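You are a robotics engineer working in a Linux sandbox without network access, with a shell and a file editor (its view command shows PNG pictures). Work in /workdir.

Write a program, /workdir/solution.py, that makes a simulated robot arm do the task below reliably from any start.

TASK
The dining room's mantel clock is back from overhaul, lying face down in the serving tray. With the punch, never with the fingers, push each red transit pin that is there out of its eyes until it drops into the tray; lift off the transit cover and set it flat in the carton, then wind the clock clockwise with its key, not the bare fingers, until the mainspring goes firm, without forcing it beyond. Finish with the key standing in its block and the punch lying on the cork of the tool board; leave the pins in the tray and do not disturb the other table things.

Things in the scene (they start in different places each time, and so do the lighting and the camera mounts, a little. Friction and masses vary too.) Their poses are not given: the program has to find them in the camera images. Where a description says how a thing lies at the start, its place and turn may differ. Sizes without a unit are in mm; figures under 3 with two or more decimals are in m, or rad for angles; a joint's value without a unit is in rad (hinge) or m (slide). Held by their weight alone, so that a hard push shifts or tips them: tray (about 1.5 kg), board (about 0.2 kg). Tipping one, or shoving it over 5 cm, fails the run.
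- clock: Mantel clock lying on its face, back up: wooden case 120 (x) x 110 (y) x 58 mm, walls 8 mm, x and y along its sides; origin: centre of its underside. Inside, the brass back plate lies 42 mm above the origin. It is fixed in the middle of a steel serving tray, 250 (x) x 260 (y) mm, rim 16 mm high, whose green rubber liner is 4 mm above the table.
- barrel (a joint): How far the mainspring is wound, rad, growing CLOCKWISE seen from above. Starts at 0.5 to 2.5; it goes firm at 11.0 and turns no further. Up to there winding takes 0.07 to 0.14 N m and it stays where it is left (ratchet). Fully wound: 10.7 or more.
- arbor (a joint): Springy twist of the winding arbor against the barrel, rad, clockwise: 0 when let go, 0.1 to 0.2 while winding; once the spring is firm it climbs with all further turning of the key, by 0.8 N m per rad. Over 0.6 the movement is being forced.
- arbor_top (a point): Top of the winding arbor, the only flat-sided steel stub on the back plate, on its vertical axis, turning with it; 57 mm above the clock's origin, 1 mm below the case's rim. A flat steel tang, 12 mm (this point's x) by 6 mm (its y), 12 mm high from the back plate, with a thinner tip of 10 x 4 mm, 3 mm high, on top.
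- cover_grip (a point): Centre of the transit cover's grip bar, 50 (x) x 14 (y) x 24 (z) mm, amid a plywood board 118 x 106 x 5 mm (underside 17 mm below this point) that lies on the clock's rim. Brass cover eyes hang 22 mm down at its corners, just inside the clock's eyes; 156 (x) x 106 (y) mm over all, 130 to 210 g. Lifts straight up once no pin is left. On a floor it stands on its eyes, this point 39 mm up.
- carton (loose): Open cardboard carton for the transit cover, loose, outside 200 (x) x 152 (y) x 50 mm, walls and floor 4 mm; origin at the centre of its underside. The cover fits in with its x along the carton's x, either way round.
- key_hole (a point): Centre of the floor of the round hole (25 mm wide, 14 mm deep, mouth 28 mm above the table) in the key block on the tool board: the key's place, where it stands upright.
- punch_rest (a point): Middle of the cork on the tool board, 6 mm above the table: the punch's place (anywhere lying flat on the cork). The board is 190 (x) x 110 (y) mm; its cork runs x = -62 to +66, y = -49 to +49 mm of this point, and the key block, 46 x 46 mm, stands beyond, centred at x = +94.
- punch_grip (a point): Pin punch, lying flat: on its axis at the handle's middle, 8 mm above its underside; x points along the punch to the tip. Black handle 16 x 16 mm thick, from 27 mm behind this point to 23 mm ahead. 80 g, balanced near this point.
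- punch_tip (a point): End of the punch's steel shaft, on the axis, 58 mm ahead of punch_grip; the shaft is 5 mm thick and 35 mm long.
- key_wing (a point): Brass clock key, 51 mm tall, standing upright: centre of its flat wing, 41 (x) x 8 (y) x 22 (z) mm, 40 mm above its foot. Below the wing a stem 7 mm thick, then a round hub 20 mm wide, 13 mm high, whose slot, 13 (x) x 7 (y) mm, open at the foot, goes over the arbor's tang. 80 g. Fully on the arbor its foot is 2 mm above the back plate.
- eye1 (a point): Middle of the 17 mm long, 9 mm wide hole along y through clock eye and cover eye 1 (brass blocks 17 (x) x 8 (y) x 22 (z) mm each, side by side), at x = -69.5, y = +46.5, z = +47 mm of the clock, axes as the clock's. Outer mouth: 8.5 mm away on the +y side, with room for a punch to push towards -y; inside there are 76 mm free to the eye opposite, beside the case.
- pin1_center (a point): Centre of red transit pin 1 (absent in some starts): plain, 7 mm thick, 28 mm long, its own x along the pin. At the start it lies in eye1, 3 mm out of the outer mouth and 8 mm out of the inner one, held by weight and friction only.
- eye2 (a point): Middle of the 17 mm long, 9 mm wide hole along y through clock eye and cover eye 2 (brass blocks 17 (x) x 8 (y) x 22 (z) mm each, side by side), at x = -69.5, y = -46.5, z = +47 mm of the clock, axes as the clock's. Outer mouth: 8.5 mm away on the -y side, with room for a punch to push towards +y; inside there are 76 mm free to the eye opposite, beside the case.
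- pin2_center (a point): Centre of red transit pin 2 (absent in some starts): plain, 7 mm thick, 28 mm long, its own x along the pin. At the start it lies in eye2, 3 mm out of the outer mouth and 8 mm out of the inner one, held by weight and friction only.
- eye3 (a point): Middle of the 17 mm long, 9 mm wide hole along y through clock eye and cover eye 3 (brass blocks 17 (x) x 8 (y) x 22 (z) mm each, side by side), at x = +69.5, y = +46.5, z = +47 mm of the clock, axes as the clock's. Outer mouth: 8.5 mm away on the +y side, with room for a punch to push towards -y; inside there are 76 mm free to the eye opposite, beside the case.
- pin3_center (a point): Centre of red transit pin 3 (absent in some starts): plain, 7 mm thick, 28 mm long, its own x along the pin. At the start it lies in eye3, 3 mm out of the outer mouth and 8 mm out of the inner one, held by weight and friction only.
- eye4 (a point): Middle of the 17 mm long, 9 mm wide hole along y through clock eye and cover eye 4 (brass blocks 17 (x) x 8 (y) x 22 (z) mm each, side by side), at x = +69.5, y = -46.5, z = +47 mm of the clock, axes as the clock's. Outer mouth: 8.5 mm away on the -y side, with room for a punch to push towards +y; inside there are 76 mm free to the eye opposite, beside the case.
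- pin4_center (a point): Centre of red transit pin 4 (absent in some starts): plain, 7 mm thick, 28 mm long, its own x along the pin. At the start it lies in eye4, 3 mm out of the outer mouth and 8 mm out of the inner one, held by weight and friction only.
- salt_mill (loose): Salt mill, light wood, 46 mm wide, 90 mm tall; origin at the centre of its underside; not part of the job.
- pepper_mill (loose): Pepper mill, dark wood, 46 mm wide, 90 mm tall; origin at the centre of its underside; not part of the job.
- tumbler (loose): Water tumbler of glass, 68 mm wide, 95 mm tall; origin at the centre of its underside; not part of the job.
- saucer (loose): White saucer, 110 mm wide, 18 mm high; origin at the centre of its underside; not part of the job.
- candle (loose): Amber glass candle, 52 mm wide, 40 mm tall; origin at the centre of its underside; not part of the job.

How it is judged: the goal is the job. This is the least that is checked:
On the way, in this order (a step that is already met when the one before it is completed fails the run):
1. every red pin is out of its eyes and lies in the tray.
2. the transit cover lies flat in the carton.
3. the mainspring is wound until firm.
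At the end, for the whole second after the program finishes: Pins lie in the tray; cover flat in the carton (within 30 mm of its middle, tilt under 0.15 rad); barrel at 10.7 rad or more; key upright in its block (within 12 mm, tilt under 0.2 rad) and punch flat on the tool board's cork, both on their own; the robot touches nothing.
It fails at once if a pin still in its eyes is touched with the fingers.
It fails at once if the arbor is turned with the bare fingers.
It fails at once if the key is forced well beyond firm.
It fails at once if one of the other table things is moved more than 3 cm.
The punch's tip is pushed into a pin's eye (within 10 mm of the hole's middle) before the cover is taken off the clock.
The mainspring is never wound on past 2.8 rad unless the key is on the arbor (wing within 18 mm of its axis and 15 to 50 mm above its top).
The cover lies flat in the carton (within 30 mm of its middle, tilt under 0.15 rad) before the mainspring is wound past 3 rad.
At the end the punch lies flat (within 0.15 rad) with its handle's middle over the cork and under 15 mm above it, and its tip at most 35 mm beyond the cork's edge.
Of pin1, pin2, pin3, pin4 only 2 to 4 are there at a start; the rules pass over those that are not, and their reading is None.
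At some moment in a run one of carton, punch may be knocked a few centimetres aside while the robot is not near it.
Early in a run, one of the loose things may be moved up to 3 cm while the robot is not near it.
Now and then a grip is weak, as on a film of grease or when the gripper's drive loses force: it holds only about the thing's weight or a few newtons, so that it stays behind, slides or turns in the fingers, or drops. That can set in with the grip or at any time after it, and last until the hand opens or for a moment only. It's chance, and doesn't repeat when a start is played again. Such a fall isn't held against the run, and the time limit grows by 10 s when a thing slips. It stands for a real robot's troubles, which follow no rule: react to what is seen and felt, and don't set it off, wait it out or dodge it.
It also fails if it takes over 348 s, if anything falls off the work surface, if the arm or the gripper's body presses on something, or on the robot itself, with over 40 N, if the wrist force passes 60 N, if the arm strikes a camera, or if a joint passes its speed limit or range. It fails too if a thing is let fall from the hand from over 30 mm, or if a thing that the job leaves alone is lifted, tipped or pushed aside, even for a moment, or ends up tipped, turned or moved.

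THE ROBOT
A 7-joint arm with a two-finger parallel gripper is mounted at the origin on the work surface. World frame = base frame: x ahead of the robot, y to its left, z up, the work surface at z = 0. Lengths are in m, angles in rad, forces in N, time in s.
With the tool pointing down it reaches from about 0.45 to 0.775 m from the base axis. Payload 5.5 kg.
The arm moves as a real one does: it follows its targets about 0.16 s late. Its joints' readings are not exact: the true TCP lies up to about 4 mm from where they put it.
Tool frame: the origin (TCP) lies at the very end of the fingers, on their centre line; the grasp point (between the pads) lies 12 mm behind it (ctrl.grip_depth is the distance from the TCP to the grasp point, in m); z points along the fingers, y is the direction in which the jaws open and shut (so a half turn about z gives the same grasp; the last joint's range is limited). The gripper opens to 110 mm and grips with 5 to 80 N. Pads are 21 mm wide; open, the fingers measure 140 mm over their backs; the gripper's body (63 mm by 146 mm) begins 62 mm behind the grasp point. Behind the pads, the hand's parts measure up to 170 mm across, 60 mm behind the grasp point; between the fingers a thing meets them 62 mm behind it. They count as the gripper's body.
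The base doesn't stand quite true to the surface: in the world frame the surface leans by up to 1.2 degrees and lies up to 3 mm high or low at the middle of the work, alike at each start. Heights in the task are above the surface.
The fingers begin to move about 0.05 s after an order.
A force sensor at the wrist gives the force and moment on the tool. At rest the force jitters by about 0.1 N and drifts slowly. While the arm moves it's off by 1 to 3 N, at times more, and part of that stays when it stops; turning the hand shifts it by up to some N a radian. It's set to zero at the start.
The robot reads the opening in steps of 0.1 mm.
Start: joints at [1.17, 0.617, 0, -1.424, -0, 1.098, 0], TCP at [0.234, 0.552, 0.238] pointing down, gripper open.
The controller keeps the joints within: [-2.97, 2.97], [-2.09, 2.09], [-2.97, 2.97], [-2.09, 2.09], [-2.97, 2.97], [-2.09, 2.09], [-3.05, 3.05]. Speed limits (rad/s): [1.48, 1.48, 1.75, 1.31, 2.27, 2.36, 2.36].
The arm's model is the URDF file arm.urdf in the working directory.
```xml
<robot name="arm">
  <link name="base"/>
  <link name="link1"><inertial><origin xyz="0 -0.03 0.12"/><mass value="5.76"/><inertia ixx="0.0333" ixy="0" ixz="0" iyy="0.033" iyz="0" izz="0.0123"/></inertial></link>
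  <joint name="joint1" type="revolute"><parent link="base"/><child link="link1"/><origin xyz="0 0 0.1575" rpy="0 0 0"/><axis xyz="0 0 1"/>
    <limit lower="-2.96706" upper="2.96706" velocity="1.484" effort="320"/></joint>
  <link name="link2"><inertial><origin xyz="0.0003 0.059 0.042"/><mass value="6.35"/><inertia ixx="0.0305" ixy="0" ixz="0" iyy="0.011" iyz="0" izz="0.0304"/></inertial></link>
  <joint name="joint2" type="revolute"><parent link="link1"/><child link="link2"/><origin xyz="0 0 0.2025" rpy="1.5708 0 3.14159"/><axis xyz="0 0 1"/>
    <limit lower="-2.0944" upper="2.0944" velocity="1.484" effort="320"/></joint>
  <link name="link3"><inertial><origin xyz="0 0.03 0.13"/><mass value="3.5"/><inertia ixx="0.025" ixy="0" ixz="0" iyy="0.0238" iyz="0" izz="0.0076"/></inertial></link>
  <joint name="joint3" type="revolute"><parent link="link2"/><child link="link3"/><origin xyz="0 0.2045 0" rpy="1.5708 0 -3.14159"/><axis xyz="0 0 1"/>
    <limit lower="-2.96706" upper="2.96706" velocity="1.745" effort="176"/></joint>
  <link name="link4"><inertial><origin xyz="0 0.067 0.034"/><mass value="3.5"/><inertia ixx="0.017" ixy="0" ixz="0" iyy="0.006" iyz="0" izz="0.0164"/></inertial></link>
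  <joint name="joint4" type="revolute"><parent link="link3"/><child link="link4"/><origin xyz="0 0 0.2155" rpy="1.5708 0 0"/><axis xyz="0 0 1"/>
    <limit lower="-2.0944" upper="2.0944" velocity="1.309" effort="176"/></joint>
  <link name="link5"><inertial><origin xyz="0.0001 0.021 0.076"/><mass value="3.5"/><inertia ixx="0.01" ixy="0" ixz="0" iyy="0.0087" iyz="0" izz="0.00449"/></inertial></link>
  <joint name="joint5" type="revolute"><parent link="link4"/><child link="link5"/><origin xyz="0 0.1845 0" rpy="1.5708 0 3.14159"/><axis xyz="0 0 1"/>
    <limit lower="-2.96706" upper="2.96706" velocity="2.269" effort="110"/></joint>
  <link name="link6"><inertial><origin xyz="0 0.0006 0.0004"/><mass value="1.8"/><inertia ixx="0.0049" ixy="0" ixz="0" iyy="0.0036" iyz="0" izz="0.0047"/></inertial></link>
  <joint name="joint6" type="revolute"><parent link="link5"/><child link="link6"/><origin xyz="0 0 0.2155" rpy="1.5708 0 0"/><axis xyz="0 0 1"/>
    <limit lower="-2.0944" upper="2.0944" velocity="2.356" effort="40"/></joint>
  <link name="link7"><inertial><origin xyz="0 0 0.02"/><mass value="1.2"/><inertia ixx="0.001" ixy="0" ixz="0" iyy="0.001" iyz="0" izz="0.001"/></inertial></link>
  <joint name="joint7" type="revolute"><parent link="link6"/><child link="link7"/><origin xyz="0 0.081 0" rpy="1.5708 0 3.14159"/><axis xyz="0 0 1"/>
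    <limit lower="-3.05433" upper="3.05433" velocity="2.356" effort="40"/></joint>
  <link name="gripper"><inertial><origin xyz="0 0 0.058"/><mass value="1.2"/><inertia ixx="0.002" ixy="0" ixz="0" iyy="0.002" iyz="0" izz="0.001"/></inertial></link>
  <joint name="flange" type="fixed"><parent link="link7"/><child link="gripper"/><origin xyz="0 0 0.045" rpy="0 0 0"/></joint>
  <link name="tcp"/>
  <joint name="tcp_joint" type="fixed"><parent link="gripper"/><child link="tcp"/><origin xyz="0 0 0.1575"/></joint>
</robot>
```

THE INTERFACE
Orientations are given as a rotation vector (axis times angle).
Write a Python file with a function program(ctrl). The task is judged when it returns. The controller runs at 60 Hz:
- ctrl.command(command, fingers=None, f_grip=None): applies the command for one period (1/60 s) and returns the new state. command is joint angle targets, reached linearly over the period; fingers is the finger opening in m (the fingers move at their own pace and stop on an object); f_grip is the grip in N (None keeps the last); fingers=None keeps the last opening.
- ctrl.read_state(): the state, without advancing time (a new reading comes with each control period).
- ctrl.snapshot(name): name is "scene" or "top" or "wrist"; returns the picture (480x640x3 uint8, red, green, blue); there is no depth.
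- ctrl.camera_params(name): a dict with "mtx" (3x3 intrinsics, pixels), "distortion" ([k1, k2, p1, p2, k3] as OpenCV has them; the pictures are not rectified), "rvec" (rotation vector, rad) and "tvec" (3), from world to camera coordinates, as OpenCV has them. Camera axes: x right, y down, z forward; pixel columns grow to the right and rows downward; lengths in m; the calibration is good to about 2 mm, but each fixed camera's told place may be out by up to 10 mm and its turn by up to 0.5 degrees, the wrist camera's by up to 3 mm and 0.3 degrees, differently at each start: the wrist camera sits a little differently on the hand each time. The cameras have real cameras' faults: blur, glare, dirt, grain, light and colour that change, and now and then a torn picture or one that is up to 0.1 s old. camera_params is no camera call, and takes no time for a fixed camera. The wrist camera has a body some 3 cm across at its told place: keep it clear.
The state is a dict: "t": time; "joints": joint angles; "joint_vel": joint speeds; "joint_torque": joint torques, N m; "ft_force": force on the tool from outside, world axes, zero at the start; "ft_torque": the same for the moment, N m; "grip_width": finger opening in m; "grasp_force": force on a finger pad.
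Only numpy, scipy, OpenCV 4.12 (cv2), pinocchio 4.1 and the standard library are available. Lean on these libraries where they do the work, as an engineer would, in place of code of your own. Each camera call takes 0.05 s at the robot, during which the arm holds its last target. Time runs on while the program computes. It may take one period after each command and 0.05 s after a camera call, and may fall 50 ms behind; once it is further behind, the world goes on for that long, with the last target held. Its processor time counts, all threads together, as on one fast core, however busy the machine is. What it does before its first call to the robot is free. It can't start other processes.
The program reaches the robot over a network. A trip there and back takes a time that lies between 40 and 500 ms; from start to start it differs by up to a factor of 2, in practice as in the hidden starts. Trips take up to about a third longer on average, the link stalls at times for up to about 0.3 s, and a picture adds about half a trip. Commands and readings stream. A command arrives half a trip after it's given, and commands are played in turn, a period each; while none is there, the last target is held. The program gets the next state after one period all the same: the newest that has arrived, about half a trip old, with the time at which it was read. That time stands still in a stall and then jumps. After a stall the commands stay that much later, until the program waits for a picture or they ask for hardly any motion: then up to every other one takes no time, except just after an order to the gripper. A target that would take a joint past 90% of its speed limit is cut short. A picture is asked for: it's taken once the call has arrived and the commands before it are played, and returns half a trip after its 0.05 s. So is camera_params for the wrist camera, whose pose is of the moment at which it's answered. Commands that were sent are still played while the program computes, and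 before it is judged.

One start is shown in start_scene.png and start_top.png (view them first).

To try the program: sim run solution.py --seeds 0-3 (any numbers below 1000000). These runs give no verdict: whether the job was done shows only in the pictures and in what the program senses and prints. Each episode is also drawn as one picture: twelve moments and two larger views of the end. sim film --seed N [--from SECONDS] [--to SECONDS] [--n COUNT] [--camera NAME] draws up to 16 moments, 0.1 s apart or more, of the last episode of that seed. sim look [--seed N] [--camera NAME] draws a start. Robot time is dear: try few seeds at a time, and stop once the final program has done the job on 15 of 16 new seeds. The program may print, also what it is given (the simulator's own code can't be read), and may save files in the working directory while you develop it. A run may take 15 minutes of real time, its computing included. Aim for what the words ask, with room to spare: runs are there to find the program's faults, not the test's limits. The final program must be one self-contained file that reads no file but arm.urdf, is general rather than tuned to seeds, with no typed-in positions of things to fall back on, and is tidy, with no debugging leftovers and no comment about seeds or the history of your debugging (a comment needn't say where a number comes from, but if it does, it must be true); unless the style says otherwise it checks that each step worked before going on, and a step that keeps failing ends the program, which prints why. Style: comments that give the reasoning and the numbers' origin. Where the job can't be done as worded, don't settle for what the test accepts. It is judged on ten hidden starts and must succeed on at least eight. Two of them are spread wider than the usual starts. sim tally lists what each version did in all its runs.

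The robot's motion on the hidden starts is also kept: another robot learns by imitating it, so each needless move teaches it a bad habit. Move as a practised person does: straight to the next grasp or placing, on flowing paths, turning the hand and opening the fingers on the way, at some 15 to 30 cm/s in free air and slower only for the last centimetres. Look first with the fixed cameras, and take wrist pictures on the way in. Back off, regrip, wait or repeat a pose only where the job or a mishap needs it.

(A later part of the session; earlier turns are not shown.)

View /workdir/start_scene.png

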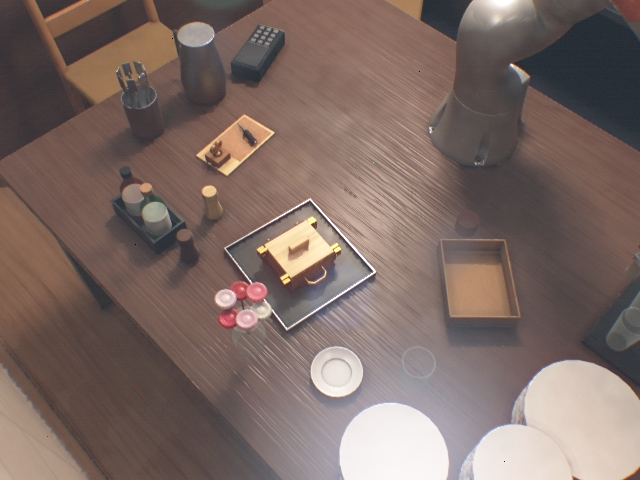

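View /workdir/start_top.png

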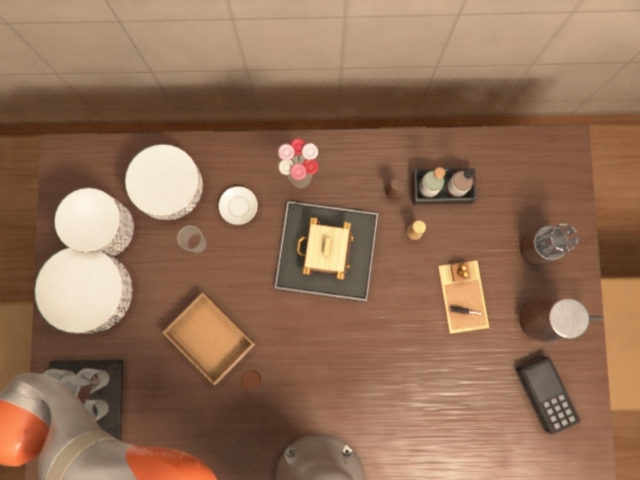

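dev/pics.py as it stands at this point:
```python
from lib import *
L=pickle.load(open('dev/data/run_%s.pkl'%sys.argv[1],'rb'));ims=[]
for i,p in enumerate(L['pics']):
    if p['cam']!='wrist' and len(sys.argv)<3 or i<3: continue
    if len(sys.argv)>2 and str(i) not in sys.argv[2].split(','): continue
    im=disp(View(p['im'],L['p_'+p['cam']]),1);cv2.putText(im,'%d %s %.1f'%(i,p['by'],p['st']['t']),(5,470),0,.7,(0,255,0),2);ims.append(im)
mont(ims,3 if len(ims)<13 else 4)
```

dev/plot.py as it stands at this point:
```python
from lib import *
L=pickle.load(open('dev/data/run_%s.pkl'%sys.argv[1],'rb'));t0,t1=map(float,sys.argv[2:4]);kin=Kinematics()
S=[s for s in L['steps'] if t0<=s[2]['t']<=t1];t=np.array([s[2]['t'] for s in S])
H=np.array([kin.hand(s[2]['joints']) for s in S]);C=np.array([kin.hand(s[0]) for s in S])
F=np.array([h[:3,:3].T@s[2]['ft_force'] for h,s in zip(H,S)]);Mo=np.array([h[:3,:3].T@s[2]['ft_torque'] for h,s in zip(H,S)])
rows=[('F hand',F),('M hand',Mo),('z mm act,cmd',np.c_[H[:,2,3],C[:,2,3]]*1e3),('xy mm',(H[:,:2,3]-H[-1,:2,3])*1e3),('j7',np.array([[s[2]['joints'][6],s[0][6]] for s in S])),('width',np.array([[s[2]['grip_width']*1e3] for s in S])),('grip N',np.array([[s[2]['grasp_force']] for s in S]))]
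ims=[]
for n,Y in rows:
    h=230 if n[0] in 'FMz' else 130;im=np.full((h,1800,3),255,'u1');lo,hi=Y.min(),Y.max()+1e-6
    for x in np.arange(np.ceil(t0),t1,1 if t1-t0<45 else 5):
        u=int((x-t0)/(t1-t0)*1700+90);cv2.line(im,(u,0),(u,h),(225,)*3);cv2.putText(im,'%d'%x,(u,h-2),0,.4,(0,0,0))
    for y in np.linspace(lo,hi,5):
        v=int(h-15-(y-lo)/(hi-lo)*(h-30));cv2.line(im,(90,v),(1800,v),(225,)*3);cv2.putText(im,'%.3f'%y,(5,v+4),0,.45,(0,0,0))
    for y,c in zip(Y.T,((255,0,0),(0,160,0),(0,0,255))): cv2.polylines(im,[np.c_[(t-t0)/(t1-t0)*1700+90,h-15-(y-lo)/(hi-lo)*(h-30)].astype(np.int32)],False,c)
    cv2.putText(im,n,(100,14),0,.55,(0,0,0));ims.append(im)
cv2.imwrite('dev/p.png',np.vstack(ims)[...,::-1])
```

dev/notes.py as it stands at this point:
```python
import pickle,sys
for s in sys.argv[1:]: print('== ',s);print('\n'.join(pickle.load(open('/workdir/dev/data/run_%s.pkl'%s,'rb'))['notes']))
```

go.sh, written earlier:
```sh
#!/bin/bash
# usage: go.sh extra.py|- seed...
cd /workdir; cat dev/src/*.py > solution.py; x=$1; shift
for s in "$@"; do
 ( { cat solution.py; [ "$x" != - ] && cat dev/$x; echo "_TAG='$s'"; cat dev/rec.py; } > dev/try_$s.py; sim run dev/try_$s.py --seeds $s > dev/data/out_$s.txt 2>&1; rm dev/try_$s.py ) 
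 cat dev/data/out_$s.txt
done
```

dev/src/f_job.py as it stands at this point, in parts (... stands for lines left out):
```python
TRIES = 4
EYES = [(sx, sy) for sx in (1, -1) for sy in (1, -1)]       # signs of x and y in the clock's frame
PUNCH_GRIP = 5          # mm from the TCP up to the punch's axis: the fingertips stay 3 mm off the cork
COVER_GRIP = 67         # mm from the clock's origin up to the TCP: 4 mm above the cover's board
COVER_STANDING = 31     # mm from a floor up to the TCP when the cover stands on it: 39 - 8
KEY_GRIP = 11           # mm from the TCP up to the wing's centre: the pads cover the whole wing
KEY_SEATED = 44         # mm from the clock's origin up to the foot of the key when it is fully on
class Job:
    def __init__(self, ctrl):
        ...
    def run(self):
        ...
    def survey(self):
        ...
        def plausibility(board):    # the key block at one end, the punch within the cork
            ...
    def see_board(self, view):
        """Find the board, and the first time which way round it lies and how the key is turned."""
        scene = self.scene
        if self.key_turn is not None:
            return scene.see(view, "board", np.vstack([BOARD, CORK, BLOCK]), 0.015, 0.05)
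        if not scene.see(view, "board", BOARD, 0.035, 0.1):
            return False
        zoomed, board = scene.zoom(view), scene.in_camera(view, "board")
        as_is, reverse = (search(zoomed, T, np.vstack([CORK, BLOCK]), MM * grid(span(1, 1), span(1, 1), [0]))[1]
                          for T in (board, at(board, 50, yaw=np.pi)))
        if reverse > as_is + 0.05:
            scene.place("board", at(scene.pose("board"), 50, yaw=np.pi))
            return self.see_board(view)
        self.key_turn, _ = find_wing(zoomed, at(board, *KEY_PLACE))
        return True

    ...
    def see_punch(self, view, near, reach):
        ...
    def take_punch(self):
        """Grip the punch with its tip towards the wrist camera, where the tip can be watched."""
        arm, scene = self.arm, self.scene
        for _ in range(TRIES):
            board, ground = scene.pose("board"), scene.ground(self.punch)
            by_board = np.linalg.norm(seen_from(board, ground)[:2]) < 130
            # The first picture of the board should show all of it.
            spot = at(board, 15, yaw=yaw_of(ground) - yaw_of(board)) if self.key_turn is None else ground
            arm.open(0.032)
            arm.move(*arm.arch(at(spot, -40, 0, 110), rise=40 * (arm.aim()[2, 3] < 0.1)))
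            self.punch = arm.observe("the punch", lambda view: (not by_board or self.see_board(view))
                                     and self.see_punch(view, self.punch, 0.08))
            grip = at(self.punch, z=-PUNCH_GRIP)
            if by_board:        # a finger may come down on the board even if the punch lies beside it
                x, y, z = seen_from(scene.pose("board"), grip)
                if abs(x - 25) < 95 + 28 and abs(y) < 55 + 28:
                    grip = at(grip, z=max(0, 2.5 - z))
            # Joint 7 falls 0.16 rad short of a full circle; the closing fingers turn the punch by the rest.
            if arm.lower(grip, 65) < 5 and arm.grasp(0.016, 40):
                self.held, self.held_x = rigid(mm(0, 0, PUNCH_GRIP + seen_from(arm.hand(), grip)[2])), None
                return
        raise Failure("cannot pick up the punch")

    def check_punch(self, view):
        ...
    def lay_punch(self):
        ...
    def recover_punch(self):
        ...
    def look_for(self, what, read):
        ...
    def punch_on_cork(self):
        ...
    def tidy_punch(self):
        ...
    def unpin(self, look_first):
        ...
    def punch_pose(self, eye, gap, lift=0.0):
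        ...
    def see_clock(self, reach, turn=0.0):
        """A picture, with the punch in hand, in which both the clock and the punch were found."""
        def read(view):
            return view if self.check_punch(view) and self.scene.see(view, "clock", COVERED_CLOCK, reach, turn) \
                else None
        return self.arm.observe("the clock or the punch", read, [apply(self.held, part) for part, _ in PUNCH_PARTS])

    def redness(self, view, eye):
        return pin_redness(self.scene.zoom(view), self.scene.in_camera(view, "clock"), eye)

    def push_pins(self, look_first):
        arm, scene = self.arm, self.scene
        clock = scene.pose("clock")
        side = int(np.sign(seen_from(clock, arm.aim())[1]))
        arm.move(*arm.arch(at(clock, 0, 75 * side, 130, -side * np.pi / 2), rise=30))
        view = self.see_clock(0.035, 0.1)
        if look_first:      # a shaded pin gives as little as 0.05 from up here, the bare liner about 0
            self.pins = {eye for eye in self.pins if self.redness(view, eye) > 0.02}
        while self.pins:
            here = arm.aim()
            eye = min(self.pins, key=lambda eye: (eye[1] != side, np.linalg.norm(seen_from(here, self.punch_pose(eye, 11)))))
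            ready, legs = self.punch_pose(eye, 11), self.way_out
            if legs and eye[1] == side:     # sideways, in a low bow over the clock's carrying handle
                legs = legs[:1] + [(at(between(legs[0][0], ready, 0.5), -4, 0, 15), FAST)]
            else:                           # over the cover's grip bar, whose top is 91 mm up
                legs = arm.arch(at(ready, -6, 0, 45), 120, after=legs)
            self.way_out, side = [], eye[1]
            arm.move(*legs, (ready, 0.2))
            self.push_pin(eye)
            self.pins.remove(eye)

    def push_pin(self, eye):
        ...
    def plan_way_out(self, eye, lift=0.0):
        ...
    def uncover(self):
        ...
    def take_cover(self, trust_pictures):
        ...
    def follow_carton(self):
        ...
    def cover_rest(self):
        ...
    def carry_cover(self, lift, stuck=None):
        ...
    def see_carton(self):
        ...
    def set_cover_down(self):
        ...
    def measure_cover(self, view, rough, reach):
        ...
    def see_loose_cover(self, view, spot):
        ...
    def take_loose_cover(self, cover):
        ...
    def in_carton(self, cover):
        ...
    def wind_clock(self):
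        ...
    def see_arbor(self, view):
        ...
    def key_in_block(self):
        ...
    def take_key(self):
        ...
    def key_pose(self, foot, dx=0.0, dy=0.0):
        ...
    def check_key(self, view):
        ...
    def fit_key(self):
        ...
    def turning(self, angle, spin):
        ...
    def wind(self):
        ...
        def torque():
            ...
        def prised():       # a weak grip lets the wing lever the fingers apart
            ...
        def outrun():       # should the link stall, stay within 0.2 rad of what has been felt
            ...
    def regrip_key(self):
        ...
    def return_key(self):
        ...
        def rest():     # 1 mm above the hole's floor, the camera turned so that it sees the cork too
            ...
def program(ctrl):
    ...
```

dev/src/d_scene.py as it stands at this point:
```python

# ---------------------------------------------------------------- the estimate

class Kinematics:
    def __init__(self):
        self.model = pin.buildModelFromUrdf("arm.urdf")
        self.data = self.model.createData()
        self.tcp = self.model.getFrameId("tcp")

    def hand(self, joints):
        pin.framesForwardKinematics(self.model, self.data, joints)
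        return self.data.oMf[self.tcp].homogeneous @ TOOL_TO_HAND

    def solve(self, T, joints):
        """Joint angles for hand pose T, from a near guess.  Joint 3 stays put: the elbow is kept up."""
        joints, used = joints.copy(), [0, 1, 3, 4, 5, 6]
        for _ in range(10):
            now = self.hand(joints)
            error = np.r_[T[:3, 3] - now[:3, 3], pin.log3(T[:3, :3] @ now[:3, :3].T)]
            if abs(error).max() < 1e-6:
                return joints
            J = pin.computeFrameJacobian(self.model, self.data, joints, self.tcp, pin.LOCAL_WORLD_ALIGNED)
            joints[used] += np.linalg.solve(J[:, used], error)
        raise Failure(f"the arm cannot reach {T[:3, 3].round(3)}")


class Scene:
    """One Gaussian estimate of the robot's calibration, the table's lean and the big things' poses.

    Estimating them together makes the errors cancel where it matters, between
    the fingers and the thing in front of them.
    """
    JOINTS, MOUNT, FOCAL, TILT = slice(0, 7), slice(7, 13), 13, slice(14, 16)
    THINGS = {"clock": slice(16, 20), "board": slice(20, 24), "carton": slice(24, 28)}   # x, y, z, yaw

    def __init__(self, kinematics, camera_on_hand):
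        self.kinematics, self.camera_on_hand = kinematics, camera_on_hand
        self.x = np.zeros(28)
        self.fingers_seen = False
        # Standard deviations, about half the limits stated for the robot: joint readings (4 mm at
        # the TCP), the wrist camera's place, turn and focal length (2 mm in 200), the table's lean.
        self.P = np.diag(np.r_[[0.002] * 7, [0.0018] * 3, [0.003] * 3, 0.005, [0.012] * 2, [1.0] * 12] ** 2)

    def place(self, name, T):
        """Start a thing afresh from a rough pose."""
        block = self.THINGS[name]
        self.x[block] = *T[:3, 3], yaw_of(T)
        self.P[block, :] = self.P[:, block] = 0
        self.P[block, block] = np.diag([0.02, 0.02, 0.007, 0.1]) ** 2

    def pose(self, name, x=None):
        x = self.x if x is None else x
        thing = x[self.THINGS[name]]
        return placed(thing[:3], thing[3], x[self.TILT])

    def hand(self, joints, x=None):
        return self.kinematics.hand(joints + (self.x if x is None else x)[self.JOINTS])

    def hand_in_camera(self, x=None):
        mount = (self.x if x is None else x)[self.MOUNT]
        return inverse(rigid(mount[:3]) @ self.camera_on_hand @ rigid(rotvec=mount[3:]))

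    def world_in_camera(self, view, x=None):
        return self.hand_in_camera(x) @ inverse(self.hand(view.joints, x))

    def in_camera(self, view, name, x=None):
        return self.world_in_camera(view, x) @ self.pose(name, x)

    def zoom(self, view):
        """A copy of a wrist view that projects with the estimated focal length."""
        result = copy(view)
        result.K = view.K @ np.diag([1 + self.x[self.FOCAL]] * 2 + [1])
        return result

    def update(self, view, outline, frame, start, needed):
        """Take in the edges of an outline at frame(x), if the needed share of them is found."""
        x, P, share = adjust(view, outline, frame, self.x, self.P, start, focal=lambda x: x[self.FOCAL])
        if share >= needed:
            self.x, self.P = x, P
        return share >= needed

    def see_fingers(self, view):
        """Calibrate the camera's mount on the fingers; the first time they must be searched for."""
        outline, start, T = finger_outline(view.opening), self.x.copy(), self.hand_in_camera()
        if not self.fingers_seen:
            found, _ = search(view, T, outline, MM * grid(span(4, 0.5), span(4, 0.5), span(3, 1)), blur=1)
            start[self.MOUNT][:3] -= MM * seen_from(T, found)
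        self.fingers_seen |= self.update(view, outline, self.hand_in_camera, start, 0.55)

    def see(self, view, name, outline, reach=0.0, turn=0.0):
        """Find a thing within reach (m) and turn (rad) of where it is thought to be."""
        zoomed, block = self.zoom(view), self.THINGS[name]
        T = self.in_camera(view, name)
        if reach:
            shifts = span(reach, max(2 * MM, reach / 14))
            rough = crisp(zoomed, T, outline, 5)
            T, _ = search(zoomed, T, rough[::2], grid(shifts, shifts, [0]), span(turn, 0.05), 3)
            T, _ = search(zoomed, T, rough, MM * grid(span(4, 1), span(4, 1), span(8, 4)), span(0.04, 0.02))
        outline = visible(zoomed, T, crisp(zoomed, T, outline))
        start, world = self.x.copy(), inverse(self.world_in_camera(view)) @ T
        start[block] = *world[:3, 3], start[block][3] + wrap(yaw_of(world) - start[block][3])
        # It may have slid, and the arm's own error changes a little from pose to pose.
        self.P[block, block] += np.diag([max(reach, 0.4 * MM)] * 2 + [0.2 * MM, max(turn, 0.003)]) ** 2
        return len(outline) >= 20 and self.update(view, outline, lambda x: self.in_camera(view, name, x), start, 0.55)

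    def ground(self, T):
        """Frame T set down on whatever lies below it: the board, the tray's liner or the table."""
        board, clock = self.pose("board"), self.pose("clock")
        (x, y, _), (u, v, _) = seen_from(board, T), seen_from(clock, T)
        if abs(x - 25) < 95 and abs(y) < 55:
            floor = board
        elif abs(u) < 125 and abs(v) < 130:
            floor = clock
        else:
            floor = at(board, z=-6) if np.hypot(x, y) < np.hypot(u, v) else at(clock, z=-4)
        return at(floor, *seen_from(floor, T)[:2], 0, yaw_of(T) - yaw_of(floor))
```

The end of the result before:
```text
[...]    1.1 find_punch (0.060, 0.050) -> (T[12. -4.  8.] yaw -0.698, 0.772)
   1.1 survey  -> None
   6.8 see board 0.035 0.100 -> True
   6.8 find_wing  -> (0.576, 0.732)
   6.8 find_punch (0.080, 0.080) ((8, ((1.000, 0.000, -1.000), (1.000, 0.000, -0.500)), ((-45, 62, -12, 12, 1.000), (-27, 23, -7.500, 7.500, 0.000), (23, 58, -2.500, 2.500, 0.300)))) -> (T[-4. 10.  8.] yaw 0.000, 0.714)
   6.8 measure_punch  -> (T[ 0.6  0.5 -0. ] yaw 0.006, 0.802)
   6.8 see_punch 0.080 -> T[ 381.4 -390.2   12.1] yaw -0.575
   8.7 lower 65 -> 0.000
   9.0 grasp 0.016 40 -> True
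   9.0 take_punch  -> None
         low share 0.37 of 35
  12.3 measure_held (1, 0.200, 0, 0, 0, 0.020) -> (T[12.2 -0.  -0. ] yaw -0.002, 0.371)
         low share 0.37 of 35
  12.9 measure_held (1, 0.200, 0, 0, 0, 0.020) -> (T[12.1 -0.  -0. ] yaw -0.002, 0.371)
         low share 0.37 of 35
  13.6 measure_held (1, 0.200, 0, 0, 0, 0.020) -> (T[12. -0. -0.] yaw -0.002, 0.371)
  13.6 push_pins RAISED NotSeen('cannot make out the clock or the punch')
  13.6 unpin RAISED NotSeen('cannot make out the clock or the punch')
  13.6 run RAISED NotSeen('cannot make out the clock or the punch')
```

```bash
cd /workdir/dev; python3 pics.py 3 3,4,5; python3 plot.py 3 7 13; python3 -c "
import cv2,numpy as np
a=cv2.imread('m.png');b=cv2.imread('p.png');cv2.imwrite('m.png',np.vstack([a,cv2.resize(b,(1920,900))]))"
```

View /workdir/dev/m.png

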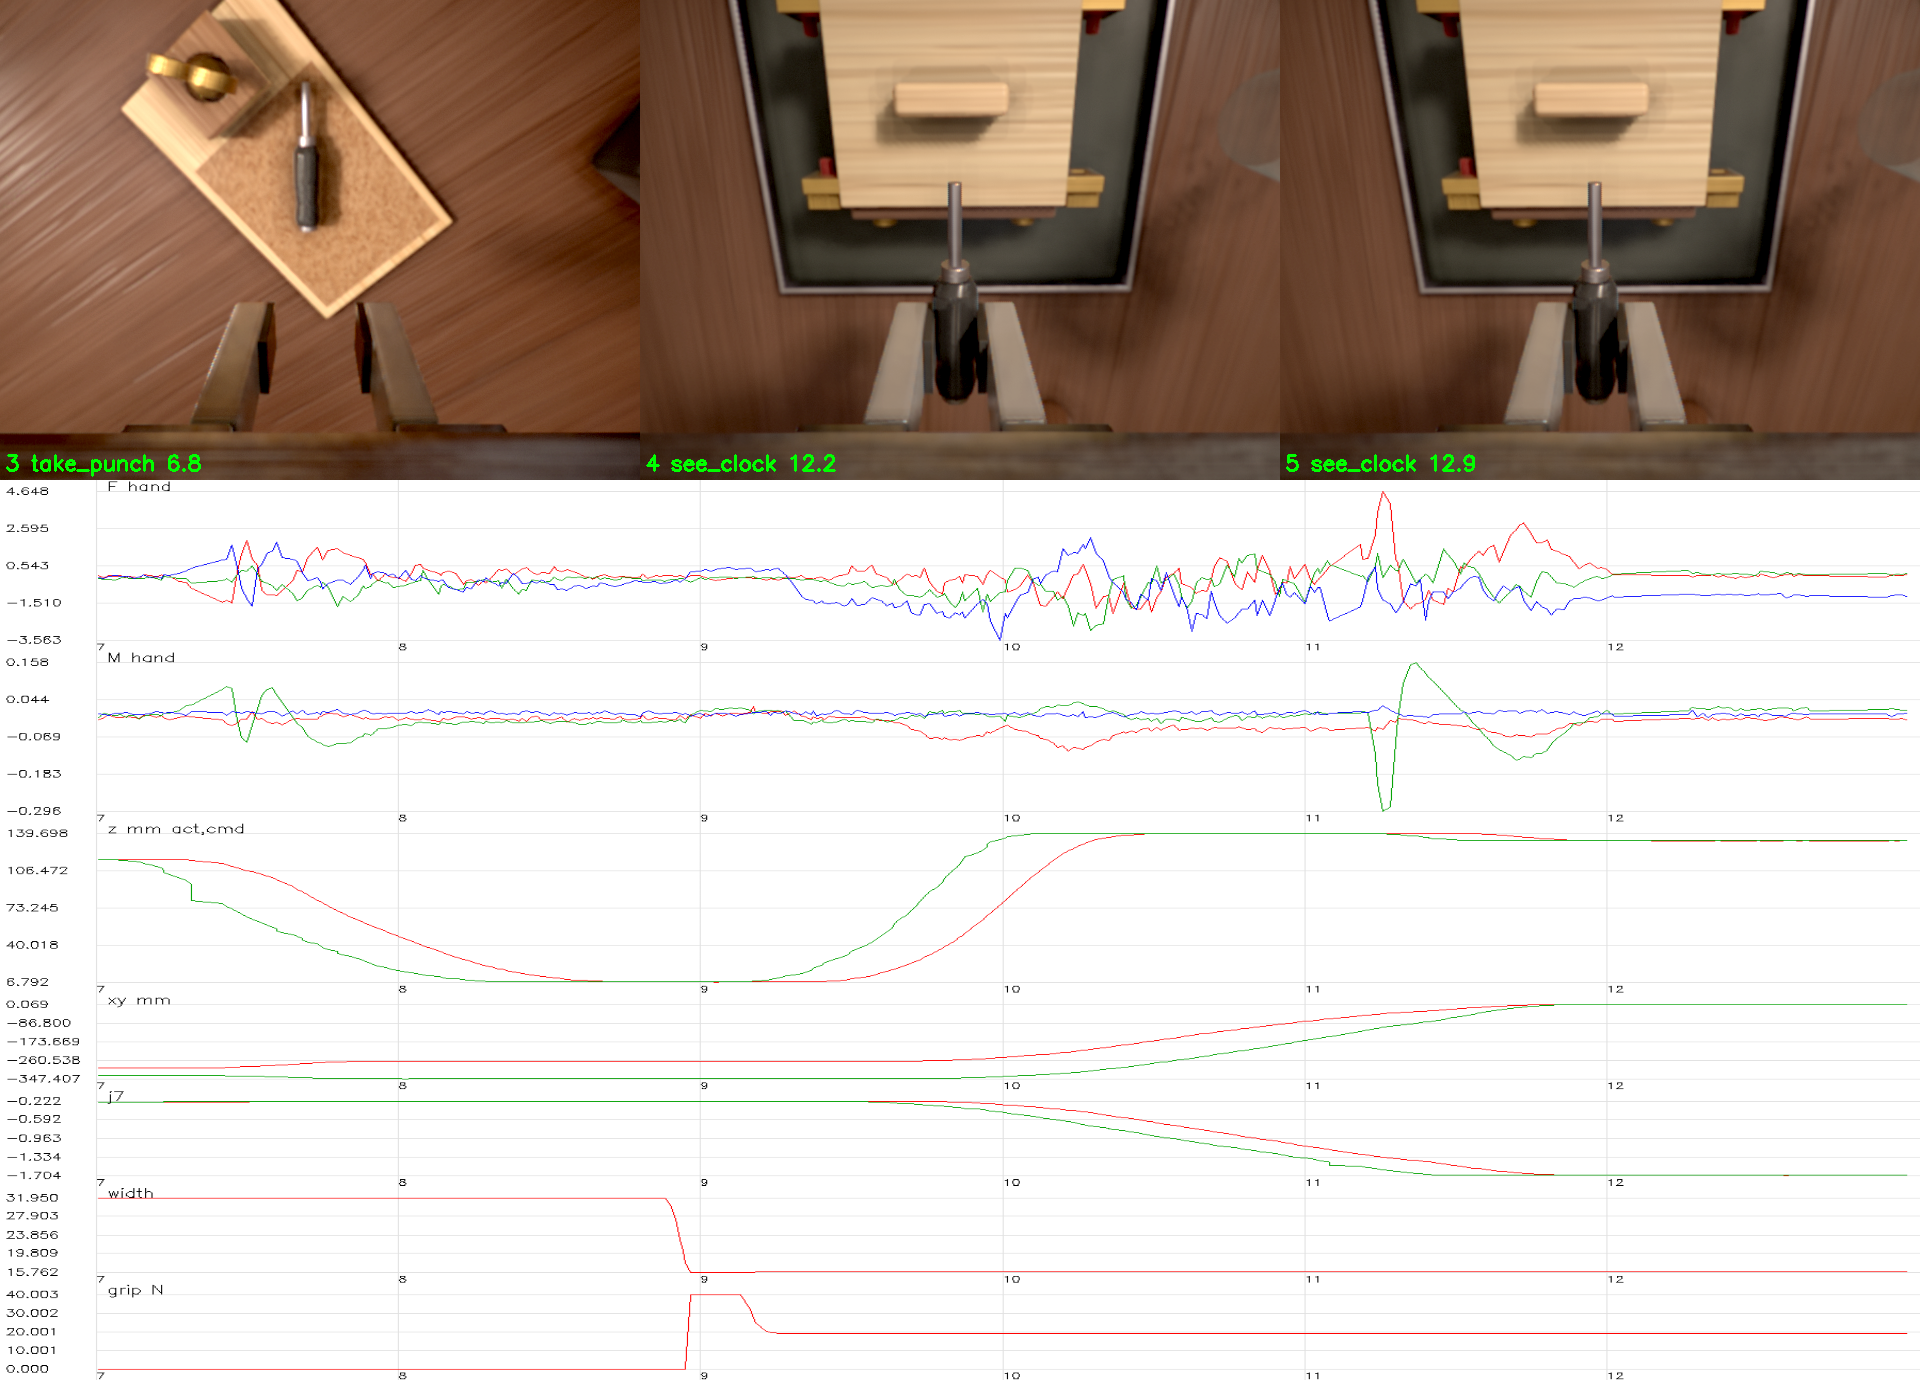

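```bash
cd /workdir/dev; cat > ed.py <<'E'
def sub(f,a,b):
    f='/workdir/dev/src/'+f;s=open(f).read(); assert s.count(a)==1,(f,s.count(a),a); open(f,'w').write(s.replace(a,b))
def cut(f,a,b,new):
    f='/workdir/dev/src/'+f;s=open(f).read(); i=s.index(a); j=s.index(b,i) if b else len(s); open(f,'w').write(s[:i]+new+s[j:])
E
python3 - <<'E'
from ed import *
cut('f_job.py','        def read(view):\n            return view if self.check_punch','    def redness','''        def read(view):
            if not self.check_punch(view):
                return None
            for part, _ in PUNCH_PARTS:
                view.hide(view.project(apply(self.scene.hand_in_camera() @ self.held, part)))
            return self.scene.see(view, "clock", COVERED_CLOCK, reach, turn) and view
        return self.arm.observe("the clock or the punch", read)

''')
sub('f_job.py','75 * side, 130','58 * side, 133')
sub('f_job.py','at(spot, -40, 0, 110)','at(spot, -25, 0, 110)')
sub('f_job.py','''        if not scene.see(view, "board", BOARD, 0.035, 0.1):
            return False
''','''        rough = at(scene.pose("board"), 25)
        if not scene.see(view, "board", BOARD, 0.035, 0.1):
            return False
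        # The top camera's error is much the same at the clock.
        scene.place("clock", rigid((at(scene.pose("board"), 25) - rough)[:3, 3] * (1, 1, 0)) @ scene.pose("clock"))
''')
sub('d_scene.py','''        return len(outline) >= 20 and self.update(view, outline, lambda x: self.in_camera(view, name, x), start, 0.55)''','''        return len(outline) >= 20 and self.update(view, outline, lambda x: self.in_camera(view, name, x), start)''')
sub('d_scene.py','start, 0.55)','start)')
sub('d_scene.py','''def update(self, view, outline, frame, start, needed):
        """Take in the edges of an outline at frame(x), if the needed share of them is found."""''','''def update(self, view, outline, frame, start):
        """Take in the edges of an outline at frame(x), if well over half of them are found."""''')
sub('d_scene.py','''        if share >= needed:
            self.x, self.P = x, P
        return share >= needed''','''        if share < 0.55:
            return False
        self.x, self.P = x, P
        return True''')
E
./go.sh - 3; python3 notes.py 3 | cut -c1-220
```

```text
seed 3: stopped at 87.98 s: the force at the wrist passed 60 N (87.98 s, 2.17 s of it while the program computed)
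  peaks (forces smoothed over 0.04 s; joint_speed as a share of its limit): {'wrist_N': 60.93, 'joint_speed': 0.7}
seed 3 drawn, picture: /workdir/pics/film_22_3.png
1 run
==  3
   1.1 find_punch (0.036, 0.046) -> (T[12. -4.  8.] yaw -0.698, 0.772)
   1.1 find_punch (0.036, 0.046) -> (T[36.  6.  8.] yaw 2.443, 0.762)
   1.1 find_punch (0.060, 0.050) -> (T[12. -4.  8.] yaw -0.698, 0.772)
   1.1 survey  -> None
   7.1 see board 0.035 0.100 -> True
   7.1 find_wing  -> (0.576, 0.687)
   7.1 find_punch (0.080, 0.080) ((8, ((1.000, 0.000, -1.000), (1.000, 0.000, -0.500)), ((-45, 62, -12, 12, 1.000), (-27, 23, -7.500, 7.500, 0.000), (23, 58, -2.500, 2.500, 0.300)))) -> (T[-4. 10.  8.] yaw 0.000, 0.702)
   7.1 measure_punch  -> (T[1.  0.3 0. ] yaw 0.009, 0.742)
   7.1 see_punch 0.080 -> T[ 381.6 -390.6   11.8] yaw -0.573
   9.0 lower 65 -> 0.000
   9.3 grasp 0.016 40 -> True
   9.3 take_punch  -> None
  12.6 measure_held (1, 0.200, 0, 0, 0, 0.020) -> (T[0.2 0.  0. ] yaw -0.002, 1.000)
  12.6 see clock 0.035 0.100 -> True
  12.6 pin_redness (-1, 1) -> 0.152
  12.6 pin_redness (1, 1) -> 0.186
  12.6 pin_redness (-1, -1) -> 0.343
  12.6 pin_redness (1, -1) -> -0.001
  14.4 measure_held (1, 0.200, 0, 0, 0, 0.020) -> (T[-0.  0. -0.] yaw -0.002, 0.771)
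  14.4 see clock 0.004 0.000 -> True
  14.4 pin_redness (-1, -1) -> 0.426
  16.3 push_pin (-1, -1) -> None
         low share 0.60 of 35
  20.4 measure_held (1, 0.200, 0, 0, 0, 0.020) -> (T[-0.3 -0.1 -0. ] yaw -0.028, 0.600)
  20.4 see clock 0.004 0.000 -> True
  20.4 pin_redness (-1, 1) -> 0.241
  22.1 push_pin (-1, 1) -> None
  24.2 measure_held (1, 0.200, 0, 0, 0, 0.020) -> (T[-0.4 -0.  -0. ] yaw -0.001, 0.771)
  24.2 see clock 0.004 0.000 -> True
  24.2 pin_redness (1, 1) -> 0.346
  25.9 push_pin (1, 1) -> None
  25.9 push_pins True -> None
  30.7 lower 65 -> 0.000
  31.0 lay_punch  -> None
  31.0 unpin  -> None
  34.4 see clock 0.008 -> True
  34.4 pin_redness (1, 1) -> -0.000
  34.4 pin_redness (1, -1) -> -0.003
  34.4 pin_redness (-1, 1) -> 0.002
  34.4 pin_redness (-1, -1) -> -0.002
  34.4 follow_carton  -> None
  36.2 lower 35 -> 0.000
  36.5 grasp 0.014 25 -> True
  39.5 carry_cover  -> True
  39.5 take_cover  -> True
  40.1 see carton 0.050 0.300 -> True
  40.1 see_carton  -> .
  42.0 lower 65 -> 0.000
  42.9 measure_cover 0.008 -> T[369.8 313.  -23.4] yaw 0.710
  42.9 set_cover_down  -> T[369.8 313.  -23.4] yaw 0.710
  42.9 in_carton  -> True
  42.9 uncover  -> None
  46.1 measure_wheel  -> ([-0.0124  0.0117], -0.120, 0.963)
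  46.1 find_arbor  -> ([-0.0124  0.0117], [-0.12  0.19  0.51  0.82  1.14  1.45  1.77  2.08  2.39  2.71], [0.09 0.06 0.09 0.27 1.   0.19 0.07 0.05 0.04 0.04])
  46.1 see_arbor  -> True
  49.0 see board 0.015 0.050 -> True
  49.0 find_wing  -> (0.576, 0.760)
  50.5 lower 40 -> 0.000
  50.9 grasp 0.008 30 -> True
  53.2 take_key  -> True
  53.9 measure_held (1, 0.200, 0, 0, 0, 0) -> (T[0.2 0.1 0. ] yaw 0.000, 0.906)
  53.9 check_key  -> None
  53.9 measure_wheel  -> ([-0.0126  0.0117], -0.120, 0.950)
  53.9 find_arbor  -> ([-0.0126  0.0117], [-0.12  0.19  0.51  0.82  1.14  1.45  1.76  2.08  2.39  2.71], [0.29 0.23 0.1  0.55 1.   0.3  0.24 0.26 0.29 0.21])
  53.9 see_arbor  -> True
  56.8 fit_key  -> None
  63.4 grasp 0.008 30 -> True
  63.4 regrip_key  -> None
  69.5 grasp 0.008 30 -> True
  69.5 regrip_key  -> None
  75.3 wind  -> True
  78.8 see board 0.015 0.050 -> True
  78.8 find_punch (0.110, 0.110) ((8, ((1.000, 0.000, -1.000), (1.000, 0.000, -0.500)), ((-45, 62, -12, 12, 1.000), (-27, 23, -7.500, 7.500, 0.000), (23, 58, -2.500, 2.500, 0.300)))) -> (T[ 4. 68.  8.] yaw 3.142, 0.695)
         low share 0.42 of 136
  78.8 measure_punch  -> (T[-0.2  1.1  0. ] yaw -0.034, 0.419)
  78.8 see_punch 0.110 -> T[ 364.2 -325.5    6.8] yaw -3.045
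  80.3 lower 35 -> 0.000
  82.0 find_wing  -> (3.089, 0.762)
  82.0 return_key  -> None
  82.0 wind_clock  -> None
  82.0 punch_on_cork  -> False
  83.7 see board 0.015 0.050 -> True
  83.7 find_punch (0.080, 0.080) ((8, ((1.000, 0.000, -1.000), (1.000, 0.000, -0.500)), ((-45, 62, -12, 12, 1.000), (-27, 23, -7.500, 7.500, 0.000), (23, 58, -2.500, 2.500, 0.300)))) -> (T[ 2. -6.  8.] yaw 0.000, 0.665)
         low share 0.51 of 128
  83.7 measure_punch  -> (T[-1.4  0.1  0. ] yaw -0.016, 0.508)
  83.7 see_punch 0.080 -> T[ 363.1 -319.7    7.1] yaw -3.061
  85.6 lower 65 -> 0.000
  85.9 grasp 0.016 40 -> True
  85.9 take_punch  -> None
```

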